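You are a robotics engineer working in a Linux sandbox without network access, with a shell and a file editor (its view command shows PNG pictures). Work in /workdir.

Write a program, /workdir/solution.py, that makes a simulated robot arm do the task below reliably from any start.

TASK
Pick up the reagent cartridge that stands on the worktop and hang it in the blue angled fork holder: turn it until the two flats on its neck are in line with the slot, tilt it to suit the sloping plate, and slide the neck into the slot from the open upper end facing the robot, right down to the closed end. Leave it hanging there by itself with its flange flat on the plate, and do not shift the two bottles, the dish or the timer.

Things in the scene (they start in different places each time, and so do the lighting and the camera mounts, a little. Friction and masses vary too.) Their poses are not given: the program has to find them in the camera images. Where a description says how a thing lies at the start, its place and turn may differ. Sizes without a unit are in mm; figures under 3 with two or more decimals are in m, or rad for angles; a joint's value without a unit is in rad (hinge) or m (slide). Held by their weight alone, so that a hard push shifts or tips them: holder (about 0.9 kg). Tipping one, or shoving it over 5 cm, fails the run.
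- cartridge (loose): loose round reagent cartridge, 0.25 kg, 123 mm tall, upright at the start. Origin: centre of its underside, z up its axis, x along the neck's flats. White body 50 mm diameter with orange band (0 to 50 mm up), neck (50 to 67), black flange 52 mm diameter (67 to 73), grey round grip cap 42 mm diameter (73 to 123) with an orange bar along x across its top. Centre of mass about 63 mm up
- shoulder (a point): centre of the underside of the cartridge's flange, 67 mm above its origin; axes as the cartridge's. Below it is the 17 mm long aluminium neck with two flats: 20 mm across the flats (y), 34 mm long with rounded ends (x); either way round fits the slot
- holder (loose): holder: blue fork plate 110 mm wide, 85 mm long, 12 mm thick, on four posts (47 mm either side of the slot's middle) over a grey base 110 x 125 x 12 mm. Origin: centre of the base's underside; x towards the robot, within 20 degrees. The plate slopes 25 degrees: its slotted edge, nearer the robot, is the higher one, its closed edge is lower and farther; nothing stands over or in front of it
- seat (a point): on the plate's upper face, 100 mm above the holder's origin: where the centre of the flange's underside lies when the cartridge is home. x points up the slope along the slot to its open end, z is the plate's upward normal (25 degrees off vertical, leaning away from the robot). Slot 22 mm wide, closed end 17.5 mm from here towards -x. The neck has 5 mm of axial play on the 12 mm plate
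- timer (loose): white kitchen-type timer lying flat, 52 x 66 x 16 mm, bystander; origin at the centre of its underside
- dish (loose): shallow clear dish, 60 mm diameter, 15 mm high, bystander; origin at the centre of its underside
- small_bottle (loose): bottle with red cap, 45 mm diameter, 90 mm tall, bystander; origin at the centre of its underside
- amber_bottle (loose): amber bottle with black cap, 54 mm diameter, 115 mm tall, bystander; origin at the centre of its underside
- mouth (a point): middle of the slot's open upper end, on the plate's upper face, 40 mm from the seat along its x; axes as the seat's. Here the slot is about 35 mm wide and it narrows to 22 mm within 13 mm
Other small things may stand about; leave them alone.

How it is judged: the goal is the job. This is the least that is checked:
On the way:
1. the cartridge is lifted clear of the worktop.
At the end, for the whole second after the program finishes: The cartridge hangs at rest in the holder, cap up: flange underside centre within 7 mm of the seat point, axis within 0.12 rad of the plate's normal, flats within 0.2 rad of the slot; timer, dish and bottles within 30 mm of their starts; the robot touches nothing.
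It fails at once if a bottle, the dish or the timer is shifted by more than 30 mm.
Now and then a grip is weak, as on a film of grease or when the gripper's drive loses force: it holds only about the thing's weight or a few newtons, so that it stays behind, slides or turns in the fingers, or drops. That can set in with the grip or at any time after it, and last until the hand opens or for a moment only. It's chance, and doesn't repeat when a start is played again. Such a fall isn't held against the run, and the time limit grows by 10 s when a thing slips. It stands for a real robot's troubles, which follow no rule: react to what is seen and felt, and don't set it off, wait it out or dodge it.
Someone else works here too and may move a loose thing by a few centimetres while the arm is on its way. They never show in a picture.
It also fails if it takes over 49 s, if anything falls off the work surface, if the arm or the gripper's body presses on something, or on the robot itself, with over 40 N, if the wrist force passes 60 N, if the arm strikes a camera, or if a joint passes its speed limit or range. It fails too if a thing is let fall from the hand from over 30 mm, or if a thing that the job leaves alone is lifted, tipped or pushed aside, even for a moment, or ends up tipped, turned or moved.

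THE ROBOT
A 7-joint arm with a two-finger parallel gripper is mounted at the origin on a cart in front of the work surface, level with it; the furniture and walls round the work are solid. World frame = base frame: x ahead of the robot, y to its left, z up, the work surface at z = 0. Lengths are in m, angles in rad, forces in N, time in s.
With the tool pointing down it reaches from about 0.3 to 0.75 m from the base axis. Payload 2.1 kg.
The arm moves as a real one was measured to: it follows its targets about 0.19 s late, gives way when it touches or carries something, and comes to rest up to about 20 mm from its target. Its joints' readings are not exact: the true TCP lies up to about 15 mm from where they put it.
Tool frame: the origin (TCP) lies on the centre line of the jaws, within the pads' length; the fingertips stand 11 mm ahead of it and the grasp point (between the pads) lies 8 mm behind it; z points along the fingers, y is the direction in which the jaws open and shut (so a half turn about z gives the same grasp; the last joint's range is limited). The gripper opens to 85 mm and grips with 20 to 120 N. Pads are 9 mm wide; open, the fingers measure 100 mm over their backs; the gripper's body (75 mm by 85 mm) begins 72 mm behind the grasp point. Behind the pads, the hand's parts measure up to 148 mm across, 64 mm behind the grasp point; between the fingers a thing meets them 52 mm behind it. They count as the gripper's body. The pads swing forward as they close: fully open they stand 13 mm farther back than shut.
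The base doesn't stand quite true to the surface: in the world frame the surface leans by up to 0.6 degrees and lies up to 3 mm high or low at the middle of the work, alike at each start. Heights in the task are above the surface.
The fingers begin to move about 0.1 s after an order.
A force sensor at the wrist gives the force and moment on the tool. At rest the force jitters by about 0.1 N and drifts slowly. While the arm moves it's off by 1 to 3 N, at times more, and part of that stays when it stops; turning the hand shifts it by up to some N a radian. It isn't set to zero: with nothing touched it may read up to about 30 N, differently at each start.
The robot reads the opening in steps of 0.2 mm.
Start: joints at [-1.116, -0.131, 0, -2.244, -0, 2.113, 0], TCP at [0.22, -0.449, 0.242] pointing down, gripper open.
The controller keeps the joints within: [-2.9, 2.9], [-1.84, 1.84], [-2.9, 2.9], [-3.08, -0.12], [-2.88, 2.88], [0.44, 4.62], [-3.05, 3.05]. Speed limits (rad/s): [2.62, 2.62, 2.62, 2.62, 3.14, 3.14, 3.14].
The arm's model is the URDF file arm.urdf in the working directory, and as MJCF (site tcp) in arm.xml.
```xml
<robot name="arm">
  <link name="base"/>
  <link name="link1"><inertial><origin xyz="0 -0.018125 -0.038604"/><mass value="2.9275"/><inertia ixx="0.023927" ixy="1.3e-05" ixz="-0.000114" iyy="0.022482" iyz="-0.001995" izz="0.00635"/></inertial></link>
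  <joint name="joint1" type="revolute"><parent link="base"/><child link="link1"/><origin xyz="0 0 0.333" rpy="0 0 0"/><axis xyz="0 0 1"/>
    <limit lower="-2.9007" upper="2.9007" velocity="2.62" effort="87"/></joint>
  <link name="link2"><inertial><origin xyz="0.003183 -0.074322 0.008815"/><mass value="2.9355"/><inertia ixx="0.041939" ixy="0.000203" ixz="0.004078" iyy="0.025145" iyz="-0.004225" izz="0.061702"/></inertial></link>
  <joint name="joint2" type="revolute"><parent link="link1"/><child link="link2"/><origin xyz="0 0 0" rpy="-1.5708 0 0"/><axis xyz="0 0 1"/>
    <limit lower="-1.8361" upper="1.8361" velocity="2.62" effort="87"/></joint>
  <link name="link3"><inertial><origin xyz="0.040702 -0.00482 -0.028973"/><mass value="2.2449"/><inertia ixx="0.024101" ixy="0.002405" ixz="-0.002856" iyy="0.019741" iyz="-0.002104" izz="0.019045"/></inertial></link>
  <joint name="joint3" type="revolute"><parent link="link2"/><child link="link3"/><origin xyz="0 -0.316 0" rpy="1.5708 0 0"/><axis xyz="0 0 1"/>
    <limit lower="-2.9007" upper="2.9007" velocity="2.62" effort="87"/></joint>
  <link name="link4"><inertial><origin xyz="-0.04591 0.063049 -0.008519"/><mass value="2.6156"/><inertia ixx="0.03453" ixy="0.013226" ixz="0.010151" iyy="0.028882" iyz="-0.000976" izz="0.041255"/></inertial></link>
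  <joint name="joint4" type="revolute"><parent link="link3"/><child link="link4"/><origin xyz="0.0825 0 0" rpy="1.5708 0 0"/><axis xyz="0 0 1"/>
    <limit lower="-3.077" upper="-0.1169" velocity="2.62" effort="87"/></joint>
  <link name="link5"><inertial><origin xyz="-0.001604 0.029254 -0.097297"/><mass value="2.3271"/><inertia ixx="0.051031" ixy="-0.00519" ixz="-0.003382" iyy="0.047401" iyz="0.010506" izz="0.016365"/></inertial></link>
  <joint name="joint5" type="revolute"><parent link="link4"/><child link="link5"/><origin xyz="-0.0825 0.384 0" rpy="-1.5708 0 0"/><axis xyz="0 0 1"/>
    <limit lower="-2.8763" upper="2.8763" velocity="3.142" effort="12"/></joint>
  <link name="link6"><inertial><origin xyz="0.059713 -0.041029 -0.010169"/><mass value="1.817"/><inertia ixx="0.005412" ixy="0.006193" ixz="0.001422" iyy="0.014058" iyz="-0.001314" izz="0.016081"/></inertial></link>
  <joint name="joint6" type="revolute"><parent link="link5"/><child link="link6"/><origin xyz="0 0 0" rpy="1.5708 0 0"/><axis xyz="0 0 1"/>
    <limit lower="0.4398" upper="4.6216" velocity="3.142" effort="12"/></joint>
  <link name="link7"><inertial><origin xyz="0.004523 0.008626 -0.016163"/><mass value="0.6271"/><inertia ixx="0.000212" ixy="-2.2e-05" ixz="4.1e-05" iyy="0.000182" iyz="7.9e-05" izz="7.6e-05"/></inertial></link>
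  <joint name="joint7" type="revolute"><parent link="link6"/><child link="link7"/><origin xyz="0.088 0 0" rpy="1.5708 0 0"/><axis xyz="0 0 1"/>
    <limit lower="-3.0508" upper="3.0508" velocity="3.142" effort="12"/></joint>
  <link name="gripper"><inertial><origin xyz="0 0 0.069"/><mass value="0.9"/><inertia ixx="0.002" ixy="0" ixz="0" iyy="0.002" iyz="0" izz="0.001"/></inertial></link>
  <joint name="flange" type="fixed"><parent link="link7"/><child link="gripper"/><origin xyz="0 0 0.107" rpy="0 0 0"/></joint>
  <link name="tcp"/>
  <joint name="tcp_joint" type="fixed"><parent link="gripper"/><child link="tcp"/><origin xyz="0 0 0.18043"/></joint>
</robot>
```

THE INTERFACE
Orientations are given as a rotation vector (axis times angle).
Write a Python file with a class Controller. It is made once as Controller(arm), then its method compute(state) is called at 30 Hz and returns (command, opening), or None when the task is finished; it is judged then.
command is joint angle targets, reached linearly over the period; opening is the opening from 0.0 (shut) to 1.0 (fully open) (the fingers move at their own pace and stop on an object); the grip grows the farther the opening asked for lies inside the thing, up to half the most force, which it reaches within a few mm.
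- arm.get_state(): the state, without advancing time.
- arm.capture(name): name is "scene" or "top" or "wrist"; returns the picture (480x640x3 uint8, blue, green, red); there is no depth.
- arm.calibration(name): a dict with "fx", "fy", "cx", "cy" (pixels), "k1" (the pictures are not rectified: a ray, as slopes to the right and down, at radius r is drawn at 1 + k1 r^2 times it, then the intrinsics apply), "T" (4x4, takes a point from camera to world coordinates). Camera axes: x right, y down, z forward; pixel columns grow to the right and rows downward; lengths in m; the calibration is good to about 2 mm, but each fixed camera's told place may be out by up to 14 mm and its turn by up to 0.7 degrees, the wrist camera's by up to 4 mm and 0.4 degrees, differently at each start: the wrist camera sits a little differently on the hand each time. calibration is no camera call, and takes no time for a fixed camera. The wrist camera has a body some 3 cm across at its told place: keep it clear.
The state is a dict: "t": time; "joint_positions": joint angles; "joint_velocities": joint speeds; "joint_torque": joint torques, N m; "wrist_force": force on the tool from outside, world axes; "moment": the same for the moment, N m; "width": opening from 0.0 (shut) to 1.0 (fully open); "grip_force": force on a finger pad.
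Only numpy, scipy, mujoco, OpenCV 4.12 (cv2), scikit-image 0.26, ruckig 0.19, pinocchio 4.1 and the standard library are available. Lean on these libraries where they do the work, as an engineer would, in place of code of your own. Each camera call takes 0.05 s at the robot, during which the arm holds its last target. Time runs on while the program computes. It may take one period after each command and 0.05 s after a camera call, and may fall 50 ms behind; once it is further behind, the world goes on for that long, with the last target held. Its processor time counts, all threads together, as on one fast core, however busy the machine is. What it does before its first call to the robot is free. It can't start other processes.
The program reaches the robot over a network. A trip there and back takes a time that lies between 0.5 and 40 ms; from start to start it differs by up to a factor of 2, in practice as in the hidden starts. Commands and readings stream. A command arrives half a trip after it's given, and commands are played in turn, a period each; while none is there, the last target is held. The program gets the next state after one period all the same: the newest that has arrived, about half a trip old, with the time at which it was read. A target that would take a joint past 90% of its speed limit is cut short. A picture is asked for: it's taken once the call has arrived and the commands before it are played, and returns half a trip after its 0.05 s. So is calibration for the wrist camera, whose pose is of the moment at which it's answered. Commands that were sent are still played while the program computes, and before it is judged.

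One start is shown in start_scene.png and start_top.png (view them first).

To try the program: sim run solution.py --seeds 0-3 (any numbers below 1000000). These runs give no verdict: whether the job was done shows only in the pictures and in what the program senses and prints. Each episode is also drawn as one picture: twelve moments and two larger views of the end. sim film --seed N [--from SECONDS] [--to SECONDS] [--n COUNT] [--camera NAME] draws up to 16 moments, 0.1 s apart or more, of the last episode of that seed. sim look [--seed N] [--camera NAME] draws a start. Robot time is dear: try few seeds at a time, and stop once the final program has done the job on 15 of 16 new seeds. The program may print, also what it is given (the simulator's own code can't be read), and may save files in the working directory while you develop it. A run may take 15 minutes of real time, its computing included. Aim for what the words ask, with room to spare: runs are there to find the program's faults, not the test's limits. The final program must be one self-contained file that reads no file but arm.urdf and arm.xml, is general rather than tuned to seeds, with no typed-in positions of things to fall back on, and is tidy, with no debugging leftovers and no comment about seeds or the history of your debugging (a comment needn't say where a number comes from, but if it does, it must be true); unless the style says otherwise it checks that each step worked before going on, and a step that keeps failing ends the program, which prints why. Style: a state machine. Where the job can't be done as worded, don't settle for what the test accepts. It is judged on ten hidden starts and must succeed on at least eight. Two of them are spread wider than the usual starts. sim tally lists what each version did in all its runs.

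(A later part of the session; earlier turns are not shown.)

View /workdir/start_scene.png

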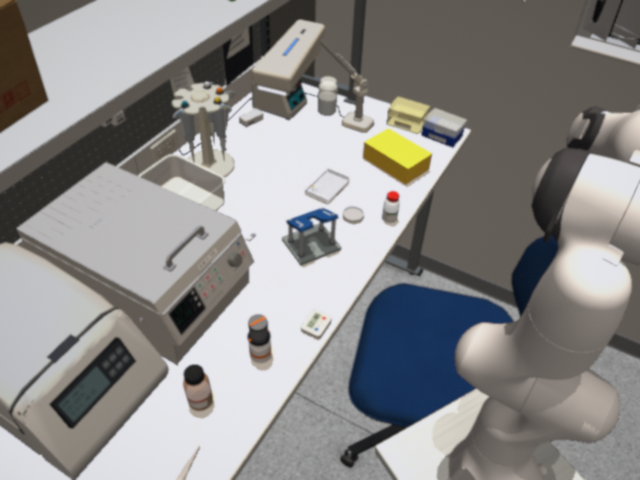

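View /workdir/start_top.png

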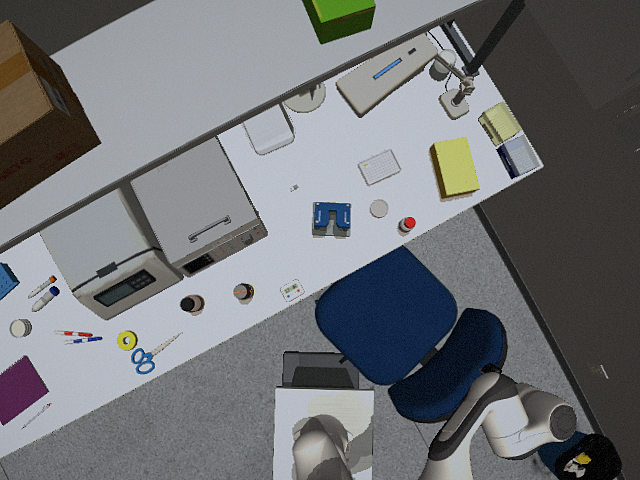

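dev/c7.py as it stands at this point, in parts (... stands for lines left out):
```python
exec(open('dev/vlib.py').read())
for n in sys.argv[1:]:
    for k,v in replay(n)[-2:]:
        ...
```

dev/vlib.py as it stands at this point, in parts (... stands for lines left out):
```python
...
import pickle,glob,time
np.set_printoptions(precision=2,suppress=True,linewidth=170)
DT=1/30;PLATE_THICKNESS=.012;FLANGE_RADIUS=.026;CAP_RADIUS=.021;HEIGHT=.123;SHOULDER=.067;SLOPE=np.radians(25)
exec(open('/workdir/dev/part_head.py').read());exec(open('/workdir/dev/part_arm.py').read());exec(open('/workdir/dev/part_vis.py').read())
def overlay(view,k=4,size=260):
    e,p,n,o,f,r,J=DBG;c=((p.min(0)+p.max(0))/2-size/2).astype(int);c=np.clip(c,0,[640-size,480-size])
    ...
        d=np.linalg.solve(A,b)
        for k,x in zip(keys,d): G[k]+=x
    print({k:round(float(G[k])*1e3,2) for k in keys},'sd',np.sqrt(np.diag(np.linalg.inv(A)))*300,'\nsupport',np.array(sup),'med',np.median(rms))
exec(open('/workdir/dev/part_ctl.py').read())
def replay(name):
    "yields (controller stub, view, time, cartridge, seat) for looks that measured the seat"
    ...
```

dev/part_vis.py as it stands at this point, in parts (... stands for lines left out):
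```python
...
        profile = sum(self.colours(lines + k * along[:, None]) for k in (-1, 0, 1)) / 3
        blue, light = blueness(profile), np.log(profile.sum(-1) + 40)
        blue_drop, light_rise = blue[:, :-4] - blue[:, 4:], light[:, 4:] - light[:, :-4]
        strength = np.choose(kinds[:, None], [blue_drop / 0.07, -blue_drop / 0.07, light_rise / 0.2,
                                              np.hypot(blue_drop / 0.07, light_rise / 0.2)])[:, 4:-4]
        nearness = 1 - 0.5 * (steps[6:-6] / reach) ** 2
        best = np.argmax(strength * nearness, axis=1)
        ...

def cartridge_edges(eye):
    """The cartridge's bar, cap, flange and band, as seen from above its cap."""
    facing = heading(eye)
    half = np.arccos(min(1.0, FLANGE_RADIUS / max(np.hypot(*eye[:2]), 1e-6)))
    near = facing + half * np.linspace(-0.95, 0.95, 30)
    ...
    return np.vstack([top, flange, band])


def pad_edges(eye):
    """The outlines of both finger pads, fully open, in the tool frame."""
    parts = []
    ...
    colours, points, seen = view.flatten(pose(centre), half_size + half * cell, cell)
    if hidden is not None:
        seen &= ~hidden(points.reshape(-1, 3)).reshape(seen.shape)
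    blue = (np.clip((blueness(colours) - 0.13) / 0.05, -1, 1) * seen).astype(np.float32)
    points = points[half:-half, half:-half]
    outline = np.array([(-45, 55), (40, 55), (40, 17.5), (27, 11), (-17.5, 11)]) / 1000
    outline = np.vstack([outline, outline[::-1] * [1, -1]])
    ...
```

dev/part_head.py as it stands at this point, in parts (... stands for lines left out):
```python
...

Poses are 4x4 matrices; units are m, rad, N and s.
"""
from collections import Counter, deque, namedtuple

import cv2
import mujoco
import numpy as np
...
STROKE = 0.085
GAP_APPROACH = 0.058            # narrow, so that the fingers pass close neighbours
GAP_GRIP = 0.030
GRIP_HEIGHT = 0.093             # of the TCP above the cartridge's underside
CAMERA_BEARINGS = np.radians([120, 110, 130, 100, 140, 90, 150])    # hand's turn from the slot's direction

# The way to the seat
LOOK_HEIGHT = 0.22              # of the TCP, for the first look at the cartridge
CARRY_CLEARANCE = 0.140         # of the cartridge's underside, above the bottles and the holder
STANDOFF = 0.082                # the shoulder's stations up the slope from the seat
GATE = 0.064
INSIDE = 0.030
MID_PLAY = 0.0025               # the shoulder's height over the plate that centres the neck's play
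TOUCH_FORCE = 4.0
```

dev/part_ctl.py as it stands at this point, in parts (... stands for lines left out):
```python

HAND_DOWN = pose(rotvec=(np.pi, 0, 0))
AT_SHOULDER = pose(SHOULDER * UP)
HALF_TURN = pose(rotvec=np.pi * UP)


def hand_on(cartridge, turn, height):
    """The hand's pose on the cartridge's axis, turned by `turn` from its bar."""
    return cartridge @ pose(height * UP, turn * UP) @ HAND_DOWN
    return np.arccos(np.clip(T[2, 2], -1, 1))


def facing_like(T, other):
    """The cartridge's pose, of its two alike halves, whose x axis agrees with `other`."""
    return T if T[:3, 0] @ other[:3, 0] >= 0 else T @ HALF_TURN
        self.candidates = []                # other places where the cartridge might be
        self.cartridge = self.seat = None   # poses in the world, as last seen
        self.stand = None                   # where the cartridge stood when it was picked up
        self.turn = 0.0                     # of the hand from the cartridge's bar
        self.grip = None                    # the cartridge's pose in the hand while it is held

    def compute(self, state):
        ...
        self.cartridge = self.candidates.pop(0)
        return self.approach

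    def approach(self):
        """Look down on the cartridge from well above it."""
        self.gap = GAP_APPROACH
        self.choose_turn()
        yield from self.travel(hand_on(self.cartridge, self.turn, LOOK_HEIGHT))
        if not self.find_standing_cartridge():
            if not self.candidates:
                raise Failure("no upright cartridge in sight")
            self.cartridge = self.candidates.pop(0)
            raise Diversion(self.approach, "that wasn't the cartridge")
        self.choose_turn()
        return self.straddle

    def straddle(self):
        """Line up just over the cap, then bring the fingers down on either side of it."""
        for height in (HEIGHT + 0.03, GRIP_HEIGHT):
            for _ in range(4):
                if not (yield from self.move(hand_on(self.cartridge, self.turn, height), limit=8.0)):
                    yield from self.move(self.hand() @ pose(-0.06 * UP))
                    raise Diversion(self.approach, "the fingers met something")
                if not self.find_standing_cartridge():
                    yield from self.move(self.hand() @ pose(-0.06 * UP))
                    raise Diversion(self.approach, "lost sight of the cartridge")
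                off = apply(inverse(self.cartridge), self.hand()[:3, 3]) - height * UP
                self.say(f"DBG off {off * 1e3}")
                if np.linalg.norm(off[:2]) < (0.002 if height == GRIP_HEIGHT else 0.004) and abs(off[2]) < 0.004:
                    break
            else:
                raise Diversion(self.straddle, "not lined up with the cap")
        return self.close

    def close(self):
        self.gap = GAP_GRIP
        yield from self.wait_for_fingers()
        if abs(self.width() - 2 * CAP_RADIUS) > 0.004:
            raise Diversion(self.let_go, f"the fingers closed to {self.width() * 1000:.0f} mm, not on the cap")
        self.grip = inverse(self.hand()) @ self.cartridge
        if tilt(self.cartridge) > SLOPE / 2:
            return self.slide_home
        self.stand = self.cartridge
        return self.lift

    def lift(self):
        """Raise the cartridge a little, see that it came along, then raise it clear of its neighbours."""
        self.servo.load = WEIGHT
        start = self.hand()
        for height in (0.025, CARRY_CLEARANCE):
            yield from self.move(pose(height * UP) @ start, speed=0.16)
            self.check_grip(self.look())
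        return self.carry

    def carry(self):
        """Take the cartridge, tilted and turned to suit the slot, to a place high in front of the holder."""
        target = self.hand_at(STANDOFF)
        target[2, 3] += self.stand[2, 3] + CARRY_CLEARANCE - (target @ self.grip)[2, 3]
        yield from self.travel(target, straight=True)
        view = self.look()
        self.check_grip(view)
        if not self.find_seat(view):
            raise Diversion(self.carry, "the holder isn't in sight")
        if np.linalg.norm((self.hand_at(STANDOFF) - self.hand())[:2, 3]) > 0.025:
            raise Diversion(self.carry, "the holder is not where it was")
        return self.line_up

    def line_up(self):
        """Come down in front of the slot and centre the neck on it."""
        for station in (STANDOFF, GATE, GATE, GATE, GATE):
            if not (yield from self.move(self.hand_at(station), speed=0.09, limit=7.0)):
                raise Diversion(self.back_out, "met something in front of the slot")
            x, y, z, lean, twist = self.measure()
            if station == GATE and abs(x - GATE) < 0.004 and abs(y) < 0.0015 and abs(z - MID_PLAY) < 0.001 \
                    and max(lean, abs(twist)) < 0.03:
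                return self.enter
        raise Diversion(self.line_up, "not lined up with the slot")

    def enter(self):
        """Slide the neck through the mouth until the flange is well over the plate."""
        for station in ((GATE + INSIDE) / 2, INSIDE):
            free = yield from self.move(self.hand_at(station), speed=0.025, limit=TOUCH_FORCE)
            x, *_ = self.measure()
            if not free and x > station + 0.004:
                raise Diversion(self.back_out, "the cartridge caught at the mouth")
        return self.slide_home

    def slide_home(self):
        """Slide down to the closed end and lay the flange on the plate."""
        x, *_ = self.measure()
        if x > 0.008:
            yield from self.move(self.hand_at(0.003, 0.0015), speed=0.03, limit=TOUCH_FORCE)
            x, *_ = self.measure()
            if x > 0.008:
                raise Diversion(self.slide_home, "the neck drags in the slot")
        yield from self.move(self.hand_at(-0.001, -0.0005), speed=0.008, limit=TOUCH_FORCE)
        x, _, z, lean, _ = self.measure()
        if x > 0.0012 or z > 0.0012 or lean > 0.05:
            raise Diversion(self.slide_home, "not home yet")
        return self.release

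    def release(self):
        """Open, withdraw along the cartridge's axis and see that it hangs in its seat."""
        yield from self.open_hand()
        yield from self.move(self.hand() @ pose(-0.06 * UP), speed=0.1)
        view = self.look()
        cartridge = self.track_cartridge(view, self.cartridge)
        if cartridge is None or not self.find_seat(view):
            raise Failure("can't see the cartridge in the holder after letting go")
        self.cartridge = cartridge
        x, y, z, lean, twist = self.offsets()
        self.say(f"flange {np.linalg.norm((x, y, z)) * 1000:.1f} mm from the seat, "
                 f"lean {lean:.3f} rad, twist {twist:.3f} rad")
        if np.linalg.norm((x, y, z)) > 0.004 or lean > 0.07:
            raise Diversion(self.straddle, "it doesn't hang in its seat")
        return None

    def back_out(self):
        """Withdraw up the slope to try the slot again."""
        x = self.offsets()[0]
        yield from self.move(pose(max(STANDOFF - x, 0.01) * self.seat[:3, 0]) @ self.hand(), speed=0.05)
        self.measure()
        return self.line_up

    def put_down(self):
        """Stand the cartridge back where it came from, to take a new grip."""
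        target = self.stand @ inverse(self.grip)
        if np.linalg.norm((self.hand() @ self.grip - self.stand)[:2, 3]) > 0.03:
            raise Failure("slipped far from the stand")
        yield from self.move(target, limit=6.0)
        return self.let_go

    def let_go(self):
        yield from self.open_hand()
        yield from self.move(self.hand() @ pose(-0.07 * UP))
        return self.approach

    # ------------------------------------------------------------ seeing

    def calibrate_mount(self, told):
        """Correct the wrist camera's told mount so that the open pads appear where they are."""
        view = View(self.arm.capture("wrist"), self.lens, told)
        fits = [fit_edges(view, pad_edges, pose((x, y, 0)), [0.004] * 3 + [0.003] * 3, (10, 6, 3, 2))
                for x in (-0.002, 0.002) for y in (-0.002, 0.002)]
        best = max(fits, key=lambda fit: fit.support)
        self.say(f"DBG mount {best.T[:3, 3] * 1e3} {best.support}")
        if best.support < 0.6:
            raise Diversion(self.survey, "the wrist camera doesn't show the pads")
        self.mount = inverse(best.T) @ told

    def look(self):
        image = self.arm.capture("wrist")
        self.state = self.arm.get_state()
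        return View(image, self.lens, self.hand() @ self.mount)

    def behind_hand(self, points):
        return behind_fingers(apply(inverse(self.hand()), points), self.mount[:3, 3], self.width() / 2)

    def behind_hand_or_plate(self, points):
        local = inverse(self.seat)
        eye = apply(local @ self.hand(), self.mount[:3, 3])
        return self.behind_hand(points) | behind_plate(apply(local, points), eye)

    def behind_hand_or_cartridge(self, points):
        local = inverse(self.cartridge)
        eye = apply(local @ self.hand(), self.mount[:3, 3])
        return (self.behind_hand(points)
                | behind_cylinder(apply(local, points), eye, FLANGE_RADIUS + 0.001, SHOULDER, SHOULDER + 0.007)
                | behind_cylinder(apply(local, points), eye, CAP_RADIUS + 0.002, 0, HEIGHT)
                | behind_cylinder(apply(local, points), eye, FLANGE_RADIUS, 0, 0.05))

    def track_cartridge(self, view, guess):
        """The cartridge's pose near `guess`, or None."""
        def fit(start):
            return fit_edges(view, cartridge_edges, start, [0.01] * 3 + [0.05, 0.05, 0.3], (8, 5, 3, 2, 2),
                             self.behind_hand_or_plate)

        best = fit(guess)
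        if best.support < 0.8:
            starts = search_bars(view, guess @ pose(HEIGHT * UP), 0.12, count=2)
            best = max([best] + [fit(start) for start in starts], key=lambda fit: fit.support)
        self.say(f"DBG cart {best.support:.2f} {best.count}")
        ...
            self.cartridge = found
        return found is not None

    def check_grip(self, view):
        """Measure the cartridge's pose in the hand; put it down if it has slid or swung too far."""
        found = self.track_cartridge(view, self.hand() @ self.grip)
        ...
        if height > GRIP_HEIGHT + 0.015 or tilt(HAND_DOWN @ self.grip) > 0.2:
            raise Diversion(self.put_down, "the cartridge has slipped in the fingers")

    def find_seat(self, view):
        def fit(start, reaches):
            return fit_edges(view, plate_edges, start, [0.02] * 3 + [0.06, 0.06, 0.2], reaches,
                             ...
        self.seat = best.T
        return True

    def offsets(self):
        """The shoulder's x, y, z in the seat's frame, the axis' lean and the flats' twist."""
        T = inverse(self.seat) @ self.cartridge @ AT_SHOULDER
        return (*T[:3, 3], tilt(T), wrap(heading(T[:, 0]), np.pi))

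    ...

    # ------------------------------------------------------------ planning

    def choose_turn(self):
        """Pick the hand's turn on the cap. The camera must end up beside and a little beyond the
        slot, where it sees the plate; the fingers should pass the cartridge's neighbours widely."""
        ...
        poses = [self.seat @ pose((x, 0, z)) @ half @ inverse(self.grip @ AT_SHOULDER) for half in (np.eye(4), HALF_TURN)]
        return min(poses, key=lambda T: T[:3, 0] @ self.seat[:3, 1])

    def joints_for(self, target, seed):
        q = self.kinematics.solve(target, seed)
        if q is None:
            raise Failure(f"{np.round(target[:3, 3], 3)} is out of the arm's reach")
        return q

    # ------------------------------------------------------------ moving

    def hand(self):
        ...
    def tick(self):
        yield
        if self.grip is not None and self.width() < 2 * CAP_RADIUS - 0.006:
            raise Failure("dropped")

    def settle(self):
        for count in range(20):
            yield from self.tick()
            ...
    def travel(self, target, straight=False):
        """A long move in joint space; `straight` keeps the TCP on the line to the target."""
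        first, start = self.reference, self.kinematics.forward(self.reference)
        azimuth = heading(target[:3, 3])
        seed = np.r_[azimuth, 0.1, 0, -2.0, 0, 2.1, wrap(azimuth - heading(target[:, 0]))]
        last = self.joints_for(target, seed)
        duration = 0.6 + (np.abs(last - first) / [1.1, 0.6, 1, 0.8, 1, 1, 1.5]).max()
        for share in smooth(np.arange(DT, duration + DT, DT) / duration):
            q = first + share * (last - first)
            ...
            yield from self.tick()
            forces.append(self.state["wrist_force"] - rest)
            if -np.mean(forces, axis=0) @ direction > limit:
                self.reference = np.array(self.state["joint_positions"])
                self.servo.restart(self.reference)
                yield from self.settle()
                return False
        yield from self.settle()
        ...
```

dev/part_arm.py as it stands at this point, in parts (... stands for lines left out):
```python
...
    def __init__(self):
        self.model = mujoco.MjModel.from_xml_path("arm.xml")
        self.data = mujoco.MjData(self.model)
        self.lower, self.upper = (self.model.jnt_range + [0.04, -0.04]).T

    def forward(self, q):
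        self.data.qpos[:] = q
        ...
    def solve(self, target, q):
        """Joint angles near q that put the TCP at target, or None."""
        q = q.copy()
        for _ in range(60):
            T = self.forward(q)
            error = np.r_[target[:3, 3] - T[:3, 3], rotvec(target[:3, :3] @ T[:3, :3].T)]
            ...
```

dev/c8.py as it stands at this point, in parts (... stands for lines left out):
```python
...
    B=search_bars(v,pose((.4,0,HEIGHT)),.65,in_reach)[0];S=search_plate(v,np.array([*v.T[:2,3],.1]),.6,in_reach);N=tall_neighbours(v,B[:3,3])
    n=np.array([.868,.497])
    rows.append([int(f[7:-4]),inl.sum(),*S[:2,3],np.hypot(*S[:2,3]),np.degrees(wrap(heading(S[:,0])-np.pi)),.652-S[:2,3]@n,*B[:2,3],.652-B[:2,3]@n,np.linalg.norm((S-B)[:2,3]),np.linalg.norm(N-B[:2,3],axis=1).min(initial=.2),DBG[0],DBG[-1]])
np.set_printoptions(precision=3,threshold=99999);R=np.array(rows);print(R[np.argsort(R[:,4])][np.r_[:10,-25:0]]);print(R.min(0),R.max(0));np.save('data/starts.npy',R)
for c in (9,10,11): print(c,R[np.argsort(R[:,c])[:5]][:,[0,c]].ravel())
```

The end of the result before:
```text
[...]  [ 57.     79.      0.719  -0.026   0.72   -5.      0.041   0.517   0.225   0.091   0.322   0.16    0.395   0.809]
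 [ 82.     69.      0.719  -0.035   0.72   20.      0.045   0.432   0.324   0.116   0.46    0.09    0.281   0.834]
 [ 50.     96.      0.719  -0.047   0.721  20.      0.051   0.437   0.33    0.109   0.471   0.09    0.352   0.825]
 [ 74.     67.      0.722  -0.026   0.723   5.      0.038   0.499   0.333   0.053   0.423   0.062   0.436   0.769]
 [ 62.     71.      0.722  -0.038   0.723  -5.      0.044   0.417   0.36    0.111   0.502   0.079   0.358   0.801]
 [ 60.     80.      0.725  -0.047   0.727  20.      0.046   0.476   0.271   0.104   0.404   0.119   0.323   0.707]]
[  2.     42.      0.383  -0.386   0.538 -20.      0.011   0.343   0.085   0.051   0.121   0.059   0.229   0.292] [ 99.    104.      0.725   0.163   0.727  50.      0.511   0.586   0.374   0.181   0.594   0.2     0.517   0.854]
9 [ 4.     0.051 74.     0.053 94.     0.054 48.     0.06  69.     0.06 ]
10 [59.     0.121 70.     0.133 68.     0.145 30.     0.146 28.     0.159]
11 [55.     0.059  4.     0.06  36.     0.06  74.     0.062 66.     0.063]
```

```bash
cd /workdir; python - <<'E'
exec(open('dev/vlib.py').read())
kin=Kinematics()
for pitch in (12,15,18,20,22):
  for b in (130,140,150,165,-140,-165):
    out=[]
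    for yaw in (-20,0,20):
      best=0
      for r in np.arange(.5,.82,.005):
        T=seat_pose((r,0,.108),np.pi+np.radians(yaw))@pose((.102-SHOULDER)*UP,np.radians(b-180)*UP)@pose(rotvec=(0,np.radians(pitch),0))@HAND_DOWN@pose(.01*UP)
        q=kin.solve(T,np.r_[0,.1,0,-2,0,2.1,wrap(-heading(T[:,0]))])
        if q is not None and q[3]<-.75: best=r;qq=q
      out.append(best)
    print(pitch,b,np.round(out,3).tolist(),qq)
import cv2
cv2.imwrite('m.png',np.hstack([cv2.resize(cv2.imread(f'data/t/{s}.png')[150:370,150:450],None,fx=2,fy=2) for s in (71,74,94)]))
E
```

View /workdir/m.png

```text
12 130 [0.68, 0.69, 0.71] [ 0.09  1.    0.   -0.81 -0.23  1.56 -2.53]
12 140 [0.69, 0.7, 0.715] [ 0.08  1.    0.   -0.8  -0.2   1.57 -2.71]
12 150 [0.7, 0.705, 0.72] [ 0.07  1.02  0.   -0.77 -0.17  1.57 -2.9 ]
12 165 [0.71, 0.71, 0.0] [ 0.02  1.    0.   -0.79 -0.05  1.56 -2.87]
12 -140 [0.715, 0.7, 0.69] [-0.01  1.    0.   -0.8   0.03  1.49  2.12]
12 -165 [0.0, 0.71, 0.71] [ 0.02  1.01  0.   -0.78 -0.02  1.55  2.56]
15 130 [0.685, 0.7, 0.725] [ 0.1   1.02  0.   -0.78 -0.26  1.59 -2.53]
15 140 [0.7, 0.71, 0.73] [ 0.09  1.01  0.   -0.79 -0.22  1.62 -2.71]
15 150 [0.71, 0.715, 0.735] [ 0.07  1.02  0.   -0.77 -0.18  1.63 -2.9 ]
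15 165 [0.72, 0.725, 0.0] [ 0.02  1.01  0.   -0.79 -0.06  1.61 -2.86]
15 -140 [0.73, 0.71, 0.7] [-0.02  1.02  0.   -0.77  0.07  1.5   2.1 ]
15 -165 [0.0, 0.725, 0.72] [ 0.01  0.98  0.   -0.83  0.    1.61  2.55]
18 130 [0.69, 0.71, 0.735] [ 0.11  1.    0.   -0.83 -0.29  1.66 -2.51]
18 140 [0.705, 0.72, 0.745] [ 0.09  1.02  0.   -0.78 -0.24  1.67 -2.7 ]
18 150 [0.72, 0.73, 0.75] [ 0.07  1.03  0.   -0.77 -0.19  1.68 -2.89]
18 165 [0.735, 0.74, 0.0] [ 0.03  1.01  0.   -0.78 -0.08  1.66 -2.86]
18 -140 [0.745, 0.72, 0.705] [-0.04  0.99  0.   -0.82  0.11  1.55  2.09]
18 -165 [0.0, 0.74, 0.735] [-0.    1.01  0.   -0.79  0.03  1.64  2.54]
20 130 [0.695, 0.715, 0.745] [ 0.11  1.01  0.   -0.81 -0.31  1.68 -2.51]
20 140 [0.71, 0.73, 0.755] [ 0.09  1.03  0.   -0.77 -0.26  1.7  -2.7 ]
20 150 [0.725, 0.74, 0.76] [ 0.07  1.03  0.   -0.77 -0.2   1.72 -2.89]
20 165 [0.745, 0.75, 0.0] [ 0.03  1.02  0.   -0.78 -0.09  1.7  -2.85]
20 -140 [0.755, 0.73, 0.71] [-0.05  0.99  0.   -0.82  0.14  1.57  2.08]
20 -165 [0.0, 0.75, 0.745] [-0.01  1.02  0.   -0.76  0.05  1.66  2.53]
22 130 [0.7, 0.725, 0.755] [ 0.12  1.03  0.   -0.79 -0.33  1.7  -2.5 ]
22 140 [0.715, 0.735, 0.765] [ 0.1   1.04  0.   -0.77 -0.27  1.73 -2.7 ]
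22 150 [0.735, 0.75, 0.77] [ 0.08  1.03  0.   -0.77 -0.21  1.76 -2.89]
22 165 [0.75, 0.76, 0.0] [ 0.03  1.02  0.   -0.78 -0.1   1.73 -2.85]
22 -140 [0.765, 0.735, 0.715] [-0.06  0.99  0.   -0.83  0.17  1.59  2.07]
22 -165 [0.0, 0.76, 0.75] [-0.02  0.99  0.   -0.82  0.07  1.72  2.52]
```

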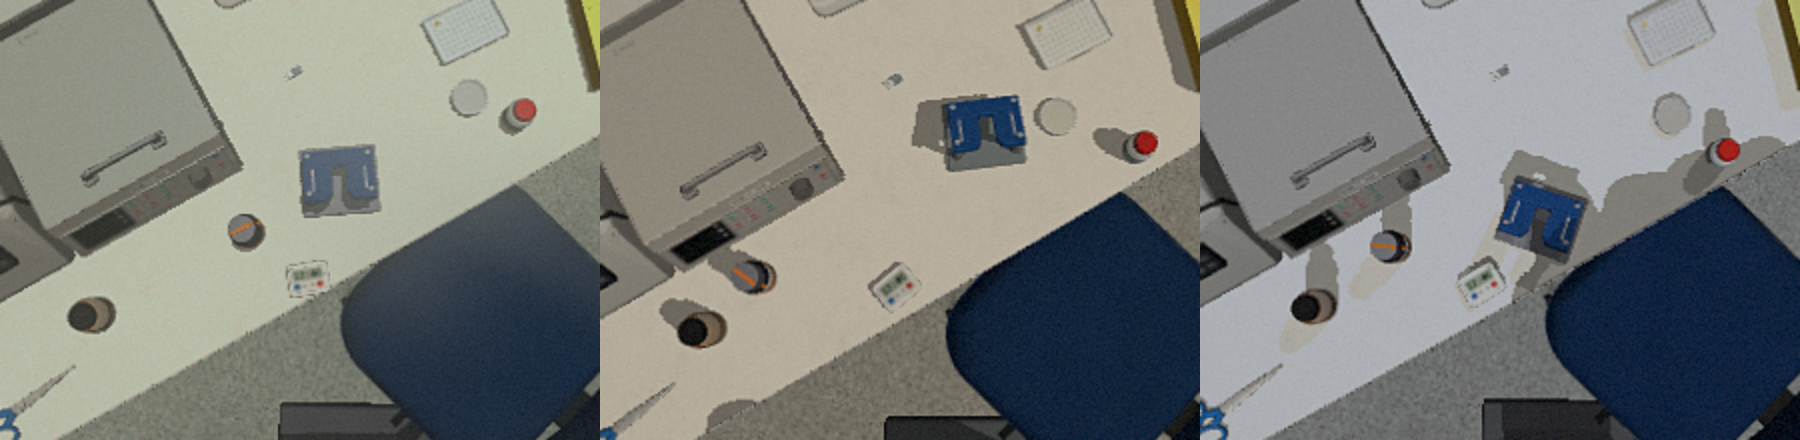

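```bash
cd /workdir; python - <<'E'
def sub(f,*pairs):
    s=open(f).read()
    for a,b in pairs:
        if isinstance(a,tuple):
            i=s.index(a[0]);j=s.index(a[1],i);s=s[:i]+b+s[j:]
        else:
            assert a in s,a;s=s.replace(a,b)
    open(f,'w').write(s)
open('dev/sub.py','w').write('''def sub(f,*pairs):
    s=open(f).read()
    for a,b in pairs:
        if isinstance(a,tuple):
            i=s.index(a[0]);j=s.index(a[1],i);s=s[:i]+b+s[j:]
        else:
            assert a in s,a;s=s.replace(a,b)
    open(f,'w').write(s)
''')
sub('dev/part_vis.py',
(("    facing = heading(eye)","def pad_edges"),'''    angles = np.radians(np.arange(2, 360, 4))
    # Cosine of the angle between the wall's outward direction and the direction to the eye
    facing = np.cos(angles - heading(eye))
    offset = np.hypot(*eye[:2])
    cap_far, flange_far = offset * facing < 0.6 * CAP_RADIUS, offset * facing < FLANGE_RADIUS
    band_near = angles[offset * (facing - 0.25) > FLANGE_RADIUS]
    top = np.vstack([rectangle(-G['bl'], G['bl'], -G['bw'], G['bw'], G['bz'], 1, ORANGE),
                     arc((0, 0, G['capz']), G['cap'], angles[cap_far], 1, CONTRAST, 16)])
    flange = np.vstack([arc((0, 0, G['flz0']), G['fl'], angles[~flange_far], 1, DARK, 18),
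                        arc((0, 0, G['flz1']), G['fl'], angles[flange_far], 1, DARK, 18),
                        rectangle(G['m0'], G['m1'], -G['mw'], G['mw'], G['mz'], 1, ORANGE),
                        rectangle(-G['m1'], -G['m0'], -G['mw'], G['mw'], G['mz'], 1, ORANGE)])
    band = np.vstack([arc((0, 0, G['band0']), G['band'], band_near, 1, ORANGE, 18),
                      arc((0, 0, G['band1']), G['band'], band_near, -1, ORANGE, 18)])
    flange = flange[~behind_cylinder(flange[:, :3], eye, CAP_RADIUS + 0.0007, 0.075, HEIGHT - 0.001)]
    band = band[~behind_cylinder(band[:, :3], eye, FLANGE_RADIUS + 0.001, SHOULDER, SHOULDER + 0.006)]
    return np.vstack([top, flange, band])


'''),
("    blue = (np.clip((blueness(colours) - 0.13) / 0.05, -1, 1) * seen).astype(np.float32)\n",
"""    blue, light = blueness(colours), colours.sum(-1)
    neutral = np.median(blue[light >= np.percentile(light, 75)])
    blue = (np.clip((blue - neutral - 0.11) / 0.05, -1, 1) * seen).astype(np.float32)
"""),
("blue_drop / 0.07","blue_drop / 0.05"),
)
sub('dev/part_head.py',
(("GRIP_HEIGHT =","# The way to"),'''GRIP_HEIGHT = 0.102             # where the hand's centre line crosses the cartridge's axis
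GRIP_DEPTH = 0.010              # how far behind the TCP that crossing lies
PITCHES = np.radians([20, 23])  # of the hand from the cartridge's axis, about the jaws' direction
TURNS = np.radians([0, 10, 20, 30, 40, 50, -10, -20, -30, -40, -50])    # of the hand from the slot's direction
HAND_CORNERS = np.array([(x, y, z) for dx, dy, z in ((0.012, 0.074, -0.072), (0.038, 0.043, -0.080))
                         for x in (-dx, dx) for y in (-dy, dy)])

'''),
("LOOK_HEIGHT = 0.22              # of the TCP, for the first look at the cartridge","LOOK_RISE = 0.125               # of the hand above its grasp, for the first look at the cartridge\nHOVER_RISE = 0.055              # and for the second, with the fingertips just above the cap"))
sub('dev/part_ctl.py',
(("def hand_on","def tilt"),'''def grasp_pose(turn, pitch):
    """The hand's pose in the cartridge's frame, turned from the bar and pitched away from the camera's side."""
    return pose(GRIP_HEIGHT * UP, turn * UP) @ pose(rotvec=(0, pitch, 0)) @ HAND_DOWN @ pose(GRIP_DEPTH * UP)


'''),
("        self.turn = 0.0                     # of the hand from the cartridge's bar\n","        self.grasp = None                   # the hand's planned pose in the cartridge's frame\n"),
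(("    def approach(","    # ------------------------------------------------------------ seeing"),'''    def approach(self):
        """Look down on the cartridge from well above it."""
        self.gap = GAP_APPROACH
        self.plan_grasp()
        yield from self.travel(self.over_cartridge(LOOK_RISE))
        if not self.find_free_cartridge() or tilt(self.cartridge) > SLOPE / 2:
            if not self.candidates:
                raise Failure("no upright cartridge in sight")
            self.cartridge = self.candidates.pop(0)
            raise Diversion(self.approach, "that wasn't the cartridge")
        self.candidates = []
        self.plan_grasp()
        yield from self.travel(self.over_cartridge(HOVER_RISE), straight=True)
        return self.straddle

    def straddle(self):
        """Line up just over the cap, then bring the fingers down on either side of it."""
        lowered = False
        for _ in range(7):
            if not self.find_free_cartridge():
                raise Diversion(self.withdraw, "lost sight of the cartridge")
            off = (inverse(self.cartridge) @ self.hand() - self.grasp)[:3, 3]
            self.say(f"DBG off {off * 1e3}")
            aside = np.linalg.norm(off[:2])
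            if aside < 0.002 and abs(off[2]) < 0.003:
                return self.close
            if lowered and aside > 0.008:
                raise Diversion(self.withdraw, "the cartridge is not between the fingers")
            lowered = lowered or aside < 0.004
            if not (yield from self.move(self.over_cartridge(0 if lowered else HOVER_RISE), speed=0.1, limit=7.0)):
                raise Diversion(self.withdraw, "the fingers met something")
        raise Diversion(self.withdraw, "not lined up with the cap")

    def close(self):
        """Close gently on the cap and check the width."""
        while self.gap > GAP_GRIP:
            self.gap = max(GAP_GRIP, self.gap - 0.07 * DT)
            yield
        yield from self.wait_for_fingers()
        if abs(self.width() - 2 * CAP_RADIUS) > 0.005:
            raise Diversion(self.let_go, f"the fingers closed to {self.width() * 1000:.0f} mm, not on the cap")
        self.grip = inverse(self.hand()) @ self.cartridge
        if tilt(self.cartridge) > SLOPE / 2:
            self.measure()
            return self.slide_home
        self.stand = self.cartridge
        return self.lift

    def lift(self):
        """Raise the cartridge a little, see that it came along, then raise it clear of its neighbours."""
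        self.servo.load = WEIGHT
        start = self.hand()
        for height in (0.02, CARRY_CLEARANCE):
            yield from self.move(pose(height * UP) @ start, speed=0.16)
            self.check_grip(self.look(), max_slide=0.007, max_swing=0.1)
            if self.state["grip_force"] < FIRM_GRIP:
                raise Diversion(self.put_down, "the grip is weak")
        return self.carry

    def carry(self):
        """Take the cartridge, tilted and turned to suit the slot, to a place high in front of the holder."""
        yield from self.travel(self.at_carry_height(self.hand_at(STANDOFF)), straight=True)
        view = self.look()
        self.check_grip(view)
        if not self.find_seat(view):
            raise Diversion(self.carry, "the holder isn't in sight")
        if np.linalg.norm((self.hand_at(STANDOFF) - self.hand())[:2, 3]) > 0.03:
            raise Diversion(self.carry, "the holder is not where it was")
        if self.solve_afresh(self.hand_at(0, 0)) is None:
            raise Diversion(self.put_down, "the seat is out of reach with this grip")
        return self.line_up

    def line_up(self):
        """Come down in front of the slot and centre the neck on it."""
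        station = STANDOFF
        for _ in range(6):
            if not (yield from self.move(self.hand_at(station), speed=0.09, limit=6.0)):
                raise Diversion(self.back_out, "met something in front of the slot")
            x, y, z, lean, twist = self.measure()
            if abs(x - GATE) < 0.004 and abs(y) < 0.002 and abs(z - MID_PLAY) < 0.001 and max(lean, abs(twist)) < 0.025:
                return self.enter
            station = GATE if np.hypot(y, z - MID_PLAY) < 0.01 else STANDOFF
        raise Diversion(self.back_out, "not lined up with the slot")

    def enter(self):
        """Slide the neck through the mouth until the flange is well over the plate."""
        for station in ((GATE + INSIDE) / 2, INSIDE):
            yield from self.move(self.hand_at(station), speed=0.025, limit=TOUCH_FORCE)
            x, y, z, *_ = self.measure()
            if x > station + 0.004 or abs(y) > 0.005 or abs(z - MID_PLAY) > 0.005:
                raise Diversion(self.back_out, "the cartridge caught at the mouth")
        return self.slide_home

    def slide_home(self):
        """Slide down to the closed end and lay the flange on the plate."""
        if self.offsets()[0] > 0.008:
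            yield from self.move(self.hand_at(0.003, 0.002), speed=0.03, limit=TOUCH_FORCE)
            if self.measure()[0] > 0.008:
                raise Diversion(self.slide_home, "the neck drags in the slot")
        yield from self.move(self.hand_at(-0.001, -0.001), speed=0.008, limit=TOUCH_FORCE)
        x, _, z, lean, _ = self.measure()
        if x > 0.0012 or z > 0.002 or lean > 0.05:
            raise Diversion(self.slide_home, "not home yet")
        return self.release

    def release(self):
        """Open, draw the fingers clear and see that the cartridge hangs in its seat."""
        yield from self.open_hand()
        yield from self.settle(); v = self.look(); self.cartridge = self.track_cartridge(v, self.cartridge); self.find_seat(v); self.say(f"DBG rel open {np.array(self.offsets()) * 1e3}")
        yield from self.move(self.hand() @ pose(CLEAR_OF_CAP), speed=0.1)
        view = self.look()
        cartridge = self.track_cartridge(view, self.cartridge)
        if cartridge is None or not self.find_seat(view):
            raise Failure("can't see the cartridge in the holder after letting go")
        self.cartridge = cartridge
        x, y, z, lean, twist = self.offsets()
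        self.say(f"flange ({x * 1000:.1f}, {y * 1000:.1f}, {z * 1000:.1f}) mm from the seat, "
                 f"lean {lean:.3f} rad, twist {twist:.3f} rad")
        if np.hypot(x, y) > 0.0025 or abs(z) > 0.005 or lean > 0.07:
            raise Diversion(self.straddle, "it doesn't hang in its seat")
        return None

    def back_out(self):
        """Withdraw up the slope to try the slot again."""
        way = max(STANDOFF - self.offsets()[0], 0.01)
        yield from self.move(pose(way * self.seat[:3, 0]) @ self.hand(), speed=0.05)
        self.measure()
        return self.line_up

    def put_down(self):
        """Stand the cartridge back where it came from, to take a new grip."""
        if np.linalg.norm((self.cartridge - self.stand)[:2, 3]) > 0.03:
            if tilt(self.hand() @ inverse(self.grasp)) > SLOPE / 2:
                way = max(STANDOFF + 0.01 - self.offsets()[0], 0)
                yield from self.move(pose(way * self.seat[:3, 0]) @ self.hand(), speed=0.05)
            yield from self.move(self.at_carry_height(self.hand()))
            yield from self.travel(self.at_carry_height(self.stand @ self.grasp), straight=True)
        for _ in range(4):
            self.check_grip(self.look(), np.inf, np.inf)
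            rise = self.cartridge[2, 3] - self.stand[2, 3]
            if rise < 0.002 and tilt(inverse(self.stand) @ self.cartridge) < 0.15:
                return self.let_go
            target = pose((0.015 if rise > 0.03 else -0.001) * UP) @ standing_like(self.cartridge, self.stand)
            yield from self.move(target @ inverse(self.grip), speed=0.1, limit=6.0)
        raise Failure("can't stand the cartridge on the worktop")

    def let_go(self):
        yield from self.open_hand()
        if tilt(self.cartridge) < SLOPE / 2 and self.find_free_cartridge():
            return self.straddle
        return self.withdraw

    def withdraw(self):
        """Raise the empty hand and look for the cartridge again."""
        yield from self.open_hand()
        yield from self.move(self.hand() @ pose(CLEAR_OF_CAP))
        if tilt(self.cartridge) > SLOPE / 2 and self.find_free_cartridge():
            return self.straddle
        return self.approach

    def dropped(self):
        """The fingers have closed on nothing: see where the cartridge has ended up."""
        below = self.hand() @ self.grip
        self.hold_still()
        yield from self.open_hand()
        yield from self.settle()
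        if abs(self.offsets(below)[0]) < GATE and self.find_free_cartridge() and tilt(self.cartridge) > SLOPE / 2:
            return self.release
        self.cartridge = standing_like(below, self.stand)
        self.cartridge[:2, 3] = below[:2, 3]
        if self.hand()[2, 3] < self.over_cartridge(LOOK_RISE)[2, 3]:
            yield from self.move(pose((self.over_cartridge(LOOK_RISE) - self.hand())[2, 3] * UP) @ self.hand())
        if not self.find_free_cartridge() or tilt(self.cartridge) > SLOPE / 2:
            raise Failure("the cartridge fell and doesn't stand upright within sight")
        return self.approach

'''),
("def facing_like",'''def standing_like(T, stand):
    """`stand` turned about its axis to face the way T does."""
    return stand @ pose(rotvec=heading((inverse(stand) @ T)[:, 0]) * UP)


def facing_like'''),
("HALF_TURN = pose(rotvec=np.pi * UP)\n","HALF_TURN = pose(rotvec=np.pi * UP)\nCLEAR_OF_CAP = (0.02, 0, -0.05)     # a way out for the open hand, in the tool frame\nFIRM_GRIP = 15.0\n"),
("find_standing_cartridge","find_free_cartridge"),
(("    def check_grip","    def find_seat"),'''    def check_grip(self, view, max_slide=0.02, max_swing=0.2):
        """Measure the cartridge's pose in the hand; put it down if it has slid or swung too far."""
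        found = self.track_cartridge(view, self.hand() @ self.grip)
        if found is None:
            raise Failure("can't see the cartridge in the hand")
        self.cartridge, self.grip = found, inverse(self.hand()) @ found
        slip = self.grasp @ self.grip
        slide = GRIP_HEIGHT - apply(slip, GRIP_HEIGHT * UP)[2]
        self.say(f"DBG grip {(apply(slip, GRIP_HEIGHT * UP) - GRIP_HEIGHT * UP) * 1e3} {np.degrees(rotvec(slip))}")
        if slide > max_slide or tilt(slip) > max_swing:
            x, y, z, *_ = self.offsets()
            hanging = x < INSIDE + 0.005 and np.hypot(y, z) < 0.01
            raise Diversion(self.release if hanging else self.put_down,
                            f"the cartridge has slid {slide * 1000:.0f} mm and swung {tilt(slip):.2f} rad in the fingers")

'''),
("    def offsets(self):","    def offsets(self, cartridge=None):"),
("inverse(self.seat) @ self.cartridge @ AT_SHOULDER","inverse(self.seat) @ (self.cartridge if cartridge is None else cartridge) @ AT_SHOULDER"),
(("    def choose_turn","    def joints_for"),'''    def plan_grasp(self):
        """Choose the hand's turn and pitch on the round cap.

        Pitched, the hand stands nearly upright in the sloping holder, which the arm could not
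        otherwise reach, and the camera looks straight down on cartridge and plate. Of the grasps
        that reach the seat, take one that keeps clear of the cartridge's neighbours and of the
        back of the bench and needs little turning of the last joint.
        """
        centre = self.cartridge[:3, 3]
        outward = np.r_[centre[:2], 0] / np.hypot(*centre[:2])
        neighbours = tall_neighbours(self.overview, centre) - centre[:2]
        home = self.seat @ inverse(AT_SHOULDER)
        farther = pose(REACH_MARGIN * home[:3, 3] * [1, 1, 0] / np.hypot(*home[:2, 3])) @ home
        options = []
        for pitch, turn in product(PITCHES, TURNS):
            cost = abs(turn) / 2 + 10 * (pitch - PITCHES[0])
            end = self.solve_afresh(farther @ grasp_pose(turn, pitch))
            if end is None:
                cost += 4
                end = self.solve_afresh(home @ grasp_pose(turn, pitch))
            if end is None or abs(end[6]) > 2.8:
                continue
            for grasp in (grasp_pose(turn, pitch), grasp_pose(turn + np.pi, pitch)):
                hand = self.cartridge @ grasp
                q = self.solve_afresh(hand)
                if q is None or abs(q[6]) > 2.85 or q[5] > 2.85:
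                    continue
                across, along = np.abs(neighbours @ hand[:2, :2]).T
                room = np.hypot(np.maximum(across - 0.018, 0), np.maximum(along - 0.05, 0)).min(initial=0.025)
                overhang = ((apply(hand, HAND_CORNERS) - centre) @ outward).max()
                turning = abs(q[6] - self.reference[6]) + abs(end[6] - q[6])
                options.append((cost + 100 * (0.025 - room) + 120 * max(overhang - 0.04, 0) + 0.25 * turning, grasp))
        if not options:
            raise Failure("no grasp reaches both the cartridge and the seat")
        self.grasp = min(options, key=lambda option: option[0])[1]

    def over_cartridge(self, rise):
        return self.cartridge @ pose(rise * UP) @ self.grasp

    def hand_at(self, x, z=MID_PLAY):
        """The hand's pose that puts the held cartridge's shoulder at (x, 0, z) in the seat's frame."""
        poses = [self.seat @ pose((x, 0, z)) @ half @ inverse(self.grip @ AT_SHOULDER) for half in (np.eye(4), HALF_TURN)]
        return max(poses, key=lambda T: T[:3, 0] @ self.seat[:3, 0])

    def at_carry_height(self, hand):
        return pose((self.stand[2, 3] + CARRY_CLEARANCE - (hand @ self.grip)[2, 3]) * UP) @ hand

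    def solve_afresh(self, target):
        azimuth = heading(target[:3, 3])
        seed = np.r_[azimuth, 0.1, 0, -2.0, 0, 2.1, wrap(azimuth - heading(target[:, 0]))]
        return self.kinematics.solve(target, seed)

'''),
(("    def joints_for","    # ------------------------------------------------------------ moving"),'''    def joints_for(self, target, near=None):
        q = self.solve_afresh(target) if near is None else self.kinematics.solve(target, near)
        if q is None:
            raise Failure(f"{np.round(target[:3, 3], 3)} is out of the arm's reach")
        return q

'''),
(("        azimuth = heading(target[:3, 3])\n        seed = np.r_[azimuth, 0.1, 0, -2.0, 0, 2.1, wrap(azimuth - heading(target[:, 0]))]\n        last","        duration = 0.6"),"        last = self.joints_for(target)\n"),
('raise Failure("dropped")','raise Diversion(self.dropped, "the cartridge has left the fingers")'),
("""                self.reference = np.array(self.state["joint_positions"])
                self.servo.restart(self.reference)
                yield from""","""                self.hold_still()
                yield from"""),
("    def settle(self):",'''    def hold_still(self):
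        self.reference = self.state["joint_positions"] + 0.05 * self.state["joint_velocities"]
        self.servo.restart(self.reference)

    def settle(self):'''),
("[1.1, 0.6, 1, 0.8, 1, 1, 1.5]","[1.1, 0.6, 1, 0.8, 1, 1, 1.3]"),
)
sub('dev/part_head.py',("import Counter, deque, namedtuple\n","import Counter, deque, namedtuple\nfrom itertools import product\n"),("TOUCH_FORCE","REACH_MARGIN = 0.035            # for the top camera's error and for the holder being moved\nTOUCH_FORCE"))
sub('dev/part_arm.py',("for _ in range(60):","for _ in range(25):"),("self.lower, self.upper = (self.model.jnt_range + [0.04, -0.04]).T\n","self.lower, self.upper = (self.model.jnt_range + [0.04, -0.04]).T\n"))
E
cat > dev/k1.py <<'E'
exec(open('dev/vlib.py').read())
R=np.load('data/starts.npy');rng=np.random.default_rng(0);out=[]
tall_neighbours=lambda v,c:np.zeros((0,2))
q0=np.array([-1.116,-.131,0,-2.244,0,2.113,0])
for r in R:
  if r[0]==71: continue
  for rep in range(2):
    k=Controller(None);k.reference=q0.copy();k.state=dict(joint_positions=q0,joint_velocities=q0*0,width=.48,t=0,wrist_force=np.zeros(3));k.settle=lambda:iter(())
    k.cartridge=pose((r[7],r[8],0),rng.uniform(0,6.3)*UP);k.seat=seat_pose((r[2],r[3],.108),np.pi+np.radians(r[5]));k.stand=k.cartridge
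    Q=[q0];low=[]
    def run(g):
        for _ in g: Q.append(k.reference);k.state['joint_positions']=k.reference
    try:
        t=time.process_time();k.plan_grasp();t=time.process_time()-t;run(k.travel(k.over_cartridge(LOOK_RISE)));zmin=min(fk(q)[2,3] for q in Q);run(k.travel(k.over_cartridge(HOVER_RISE),True));run(k.move(k.over_cartridge(0)));qg=k.reference
        over=((apply(k.hand(),HAND_CORNERS)-k.cartridge[:3,3])@[.868,.497,0]).max()
        k.grip=inverse(k.grasp);run(k.move(pose(.14*UP)@k.hand()));n=len(Q);run(k.travel(k.at_carry_height(k.hand_at(STANDOFF)),True));dur=(len(Q)-n)/30
        C=[fk(q)@k.grip for q in Q[n:]];mt=max(tilt(c) for c in C);bz=min(c[2,3]-.025*np.sin(tilt(c)) for c in C)
        run(k.move(k.hand_at(STANDOFF)));run(k.move(k.hand_at(-.001,-.001),.03));qe=k.reference;run(k.move(k.hand()@pose(CLEAR_OF_CAP)))
        sp=(abs(np.diff(Q,axis=0))*30/[2.62,2.62,2.62,2.62,3.14,3.14,3.14]).max()
        out.append([r[0],r[4],t,np.degrees(tilt(k.grasp@HAND_DOWN)),np.degrees(wrap(heading(k.grasp[:,0]),np.pi)),qg[4],qg[5],qg[6],qe[3],qe[6],over,dur,np.degrees(mt),bz,zmin,sp])
    except Failure as e: print(r[0],r[4],e)
O=np.array(out);np.set_printoptions(precision=3,threshold=99999,linewidth=200);print('seed r cpu pitch turn q5 q6 q7 q4e q7e over dur maxtilt bottom zmin speed');print(O[:14]);print(np.percentile(O,[0,10,50,90,100],axis=0))
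E
python dev/k1.py;  OMP_NUM_THREADS=1 python dev/c8.py | tail -4
```

```text
seed r cpu pitch turn q5 q6 q7 q4e q7e over dur maxtilt bottom zmin speed
[[  2.      0.634   0.093  20.    -20.     -0.019   1.909  -0.044  -1.593  -2.274   0.06    2.3    25.      0.129   0.218   0.571]
 [  2.      0.634   0.08   20.    -30.      0.645   2.746   1.823  -1.517  -2.087   0.037   3.8    25.      0.129   0.218   0.65 ]
 [  3.      0.673   0.084  20.    -20.     -0.617   2.781  -1.947  -1.425  -2.666   0.034   1.367  25.      0.129   0.218   0.572]
 [  3.      0.673   0.091  20.    -20.     -0.629   2.704  -1.775  -1.425  -2.666   0.044   1.333  25.      0.129   0.218   0.569]
 [  4.      0.687   0.089  23.    -40.      0.725   2.74    1.773  -1.138  -2.      0.042   3.7    25.      0.129   0.218   0.644]
 [  4.      0.687   0.078  20.     40.     -0.497   2.844  -2.265  -1.413   2.665   0.026   4.6    26.962   0.129   0.218   0.669]
 [  5.      0.639   0.066  20.    -50.     -0.681   2.818  -1.89   -1.348  -1.916   0.041   1.667  25.      0.129   0.218   0.571]
 [  5.      0.639   0.066  20.    -20.      0.685   2.789   1.824  -1.583  -2.466   0.034   4.133  25.      0.129   0.218   0.66 ]
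 [  6.      0.713   0.107  20.    -20.     -0.641   2.809  -1.949  -1.165  -2.762   0.034   1.7    25.      0.129   0.218   0.574]
 [  6.      0.713   0.123  20.     20.     -0.636   2.82   -1.977  -1.152   2.719   0.033   4.433  25.601   0.129   0.218   0.664]
 [  7.      0.671   0.078  20.    -50.      0.626   2.813   1.984  -1.159  -2.015   0.034   3.9    25.      0.129   0.218   0.649]
 [  7.      0.671   0.082  20.    -10.     -0.643   2.752  -1.836  -1.461  -2.765   0.039   1.367  25.      0.129   0.218   0.564]
 [  8.      0.632   0.074  20.     40.     -0.687   2.779  -1.801  -1.52    2.204   0.04    3.9    25.      0.129   0.218   0.651]
 [  8.      0.632   0.068  20.     50.      0.674   2.843   1.95   -1.44    2.025   0.033   1.567  25.      0.129   0.218   0.576]]
[[  2.      0.538   0.056  20.    -50.     -0.889   1.909  -2.265  -2.075  -2.798   0.02    1.067  25.      0.129   0.218   0.531]
 [ 11.      0.594   0.066  20.    -40.     -0.738   2.611  -1.978  -1.872  -2.748   0.029   1.3    25.      0.129   0.218   0.563]
 [ 53.      0.657   0.083  20.      0.     -0.607   2.788  -1.595  -1.466  -1.867   0.039   2.283  25.      0.129   0.218   0.588]
 [ 90.      0.713   0.117  22.7    40.      0.705   2.829   1.908  -1.163   2.697   0.059   4.367  25.554   0.129   0.218   0.666]
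 [ 99.      0.727   0.15   23.     50.      0.832   2.85    2.215  -1.085   2.781   0.07    4.6    33.156   0.129   0.218   0.67 ]]
[  2.     42.      0.521  -0.128   0.538 -20.      0.014   0.343   0.085   0.051   0.119   0.059   0.229   0.405] [ 99.    104.      0.725   0.163   0.727  20.      0.142   0.586   0.374   0.181   0.502   0.2     0.517   0.906]
9 [ 4.     0.051 74.     0.053 94.     0.054 48.     0.06  69.     0.06 ]
10 [59.     0.119 70.     0.133 68.     0.145 30.     0.146 28.     0.159]
11 [55.     0.059  4.     0.06  36.     0.06  74.     0.062 66.     0.063]
```

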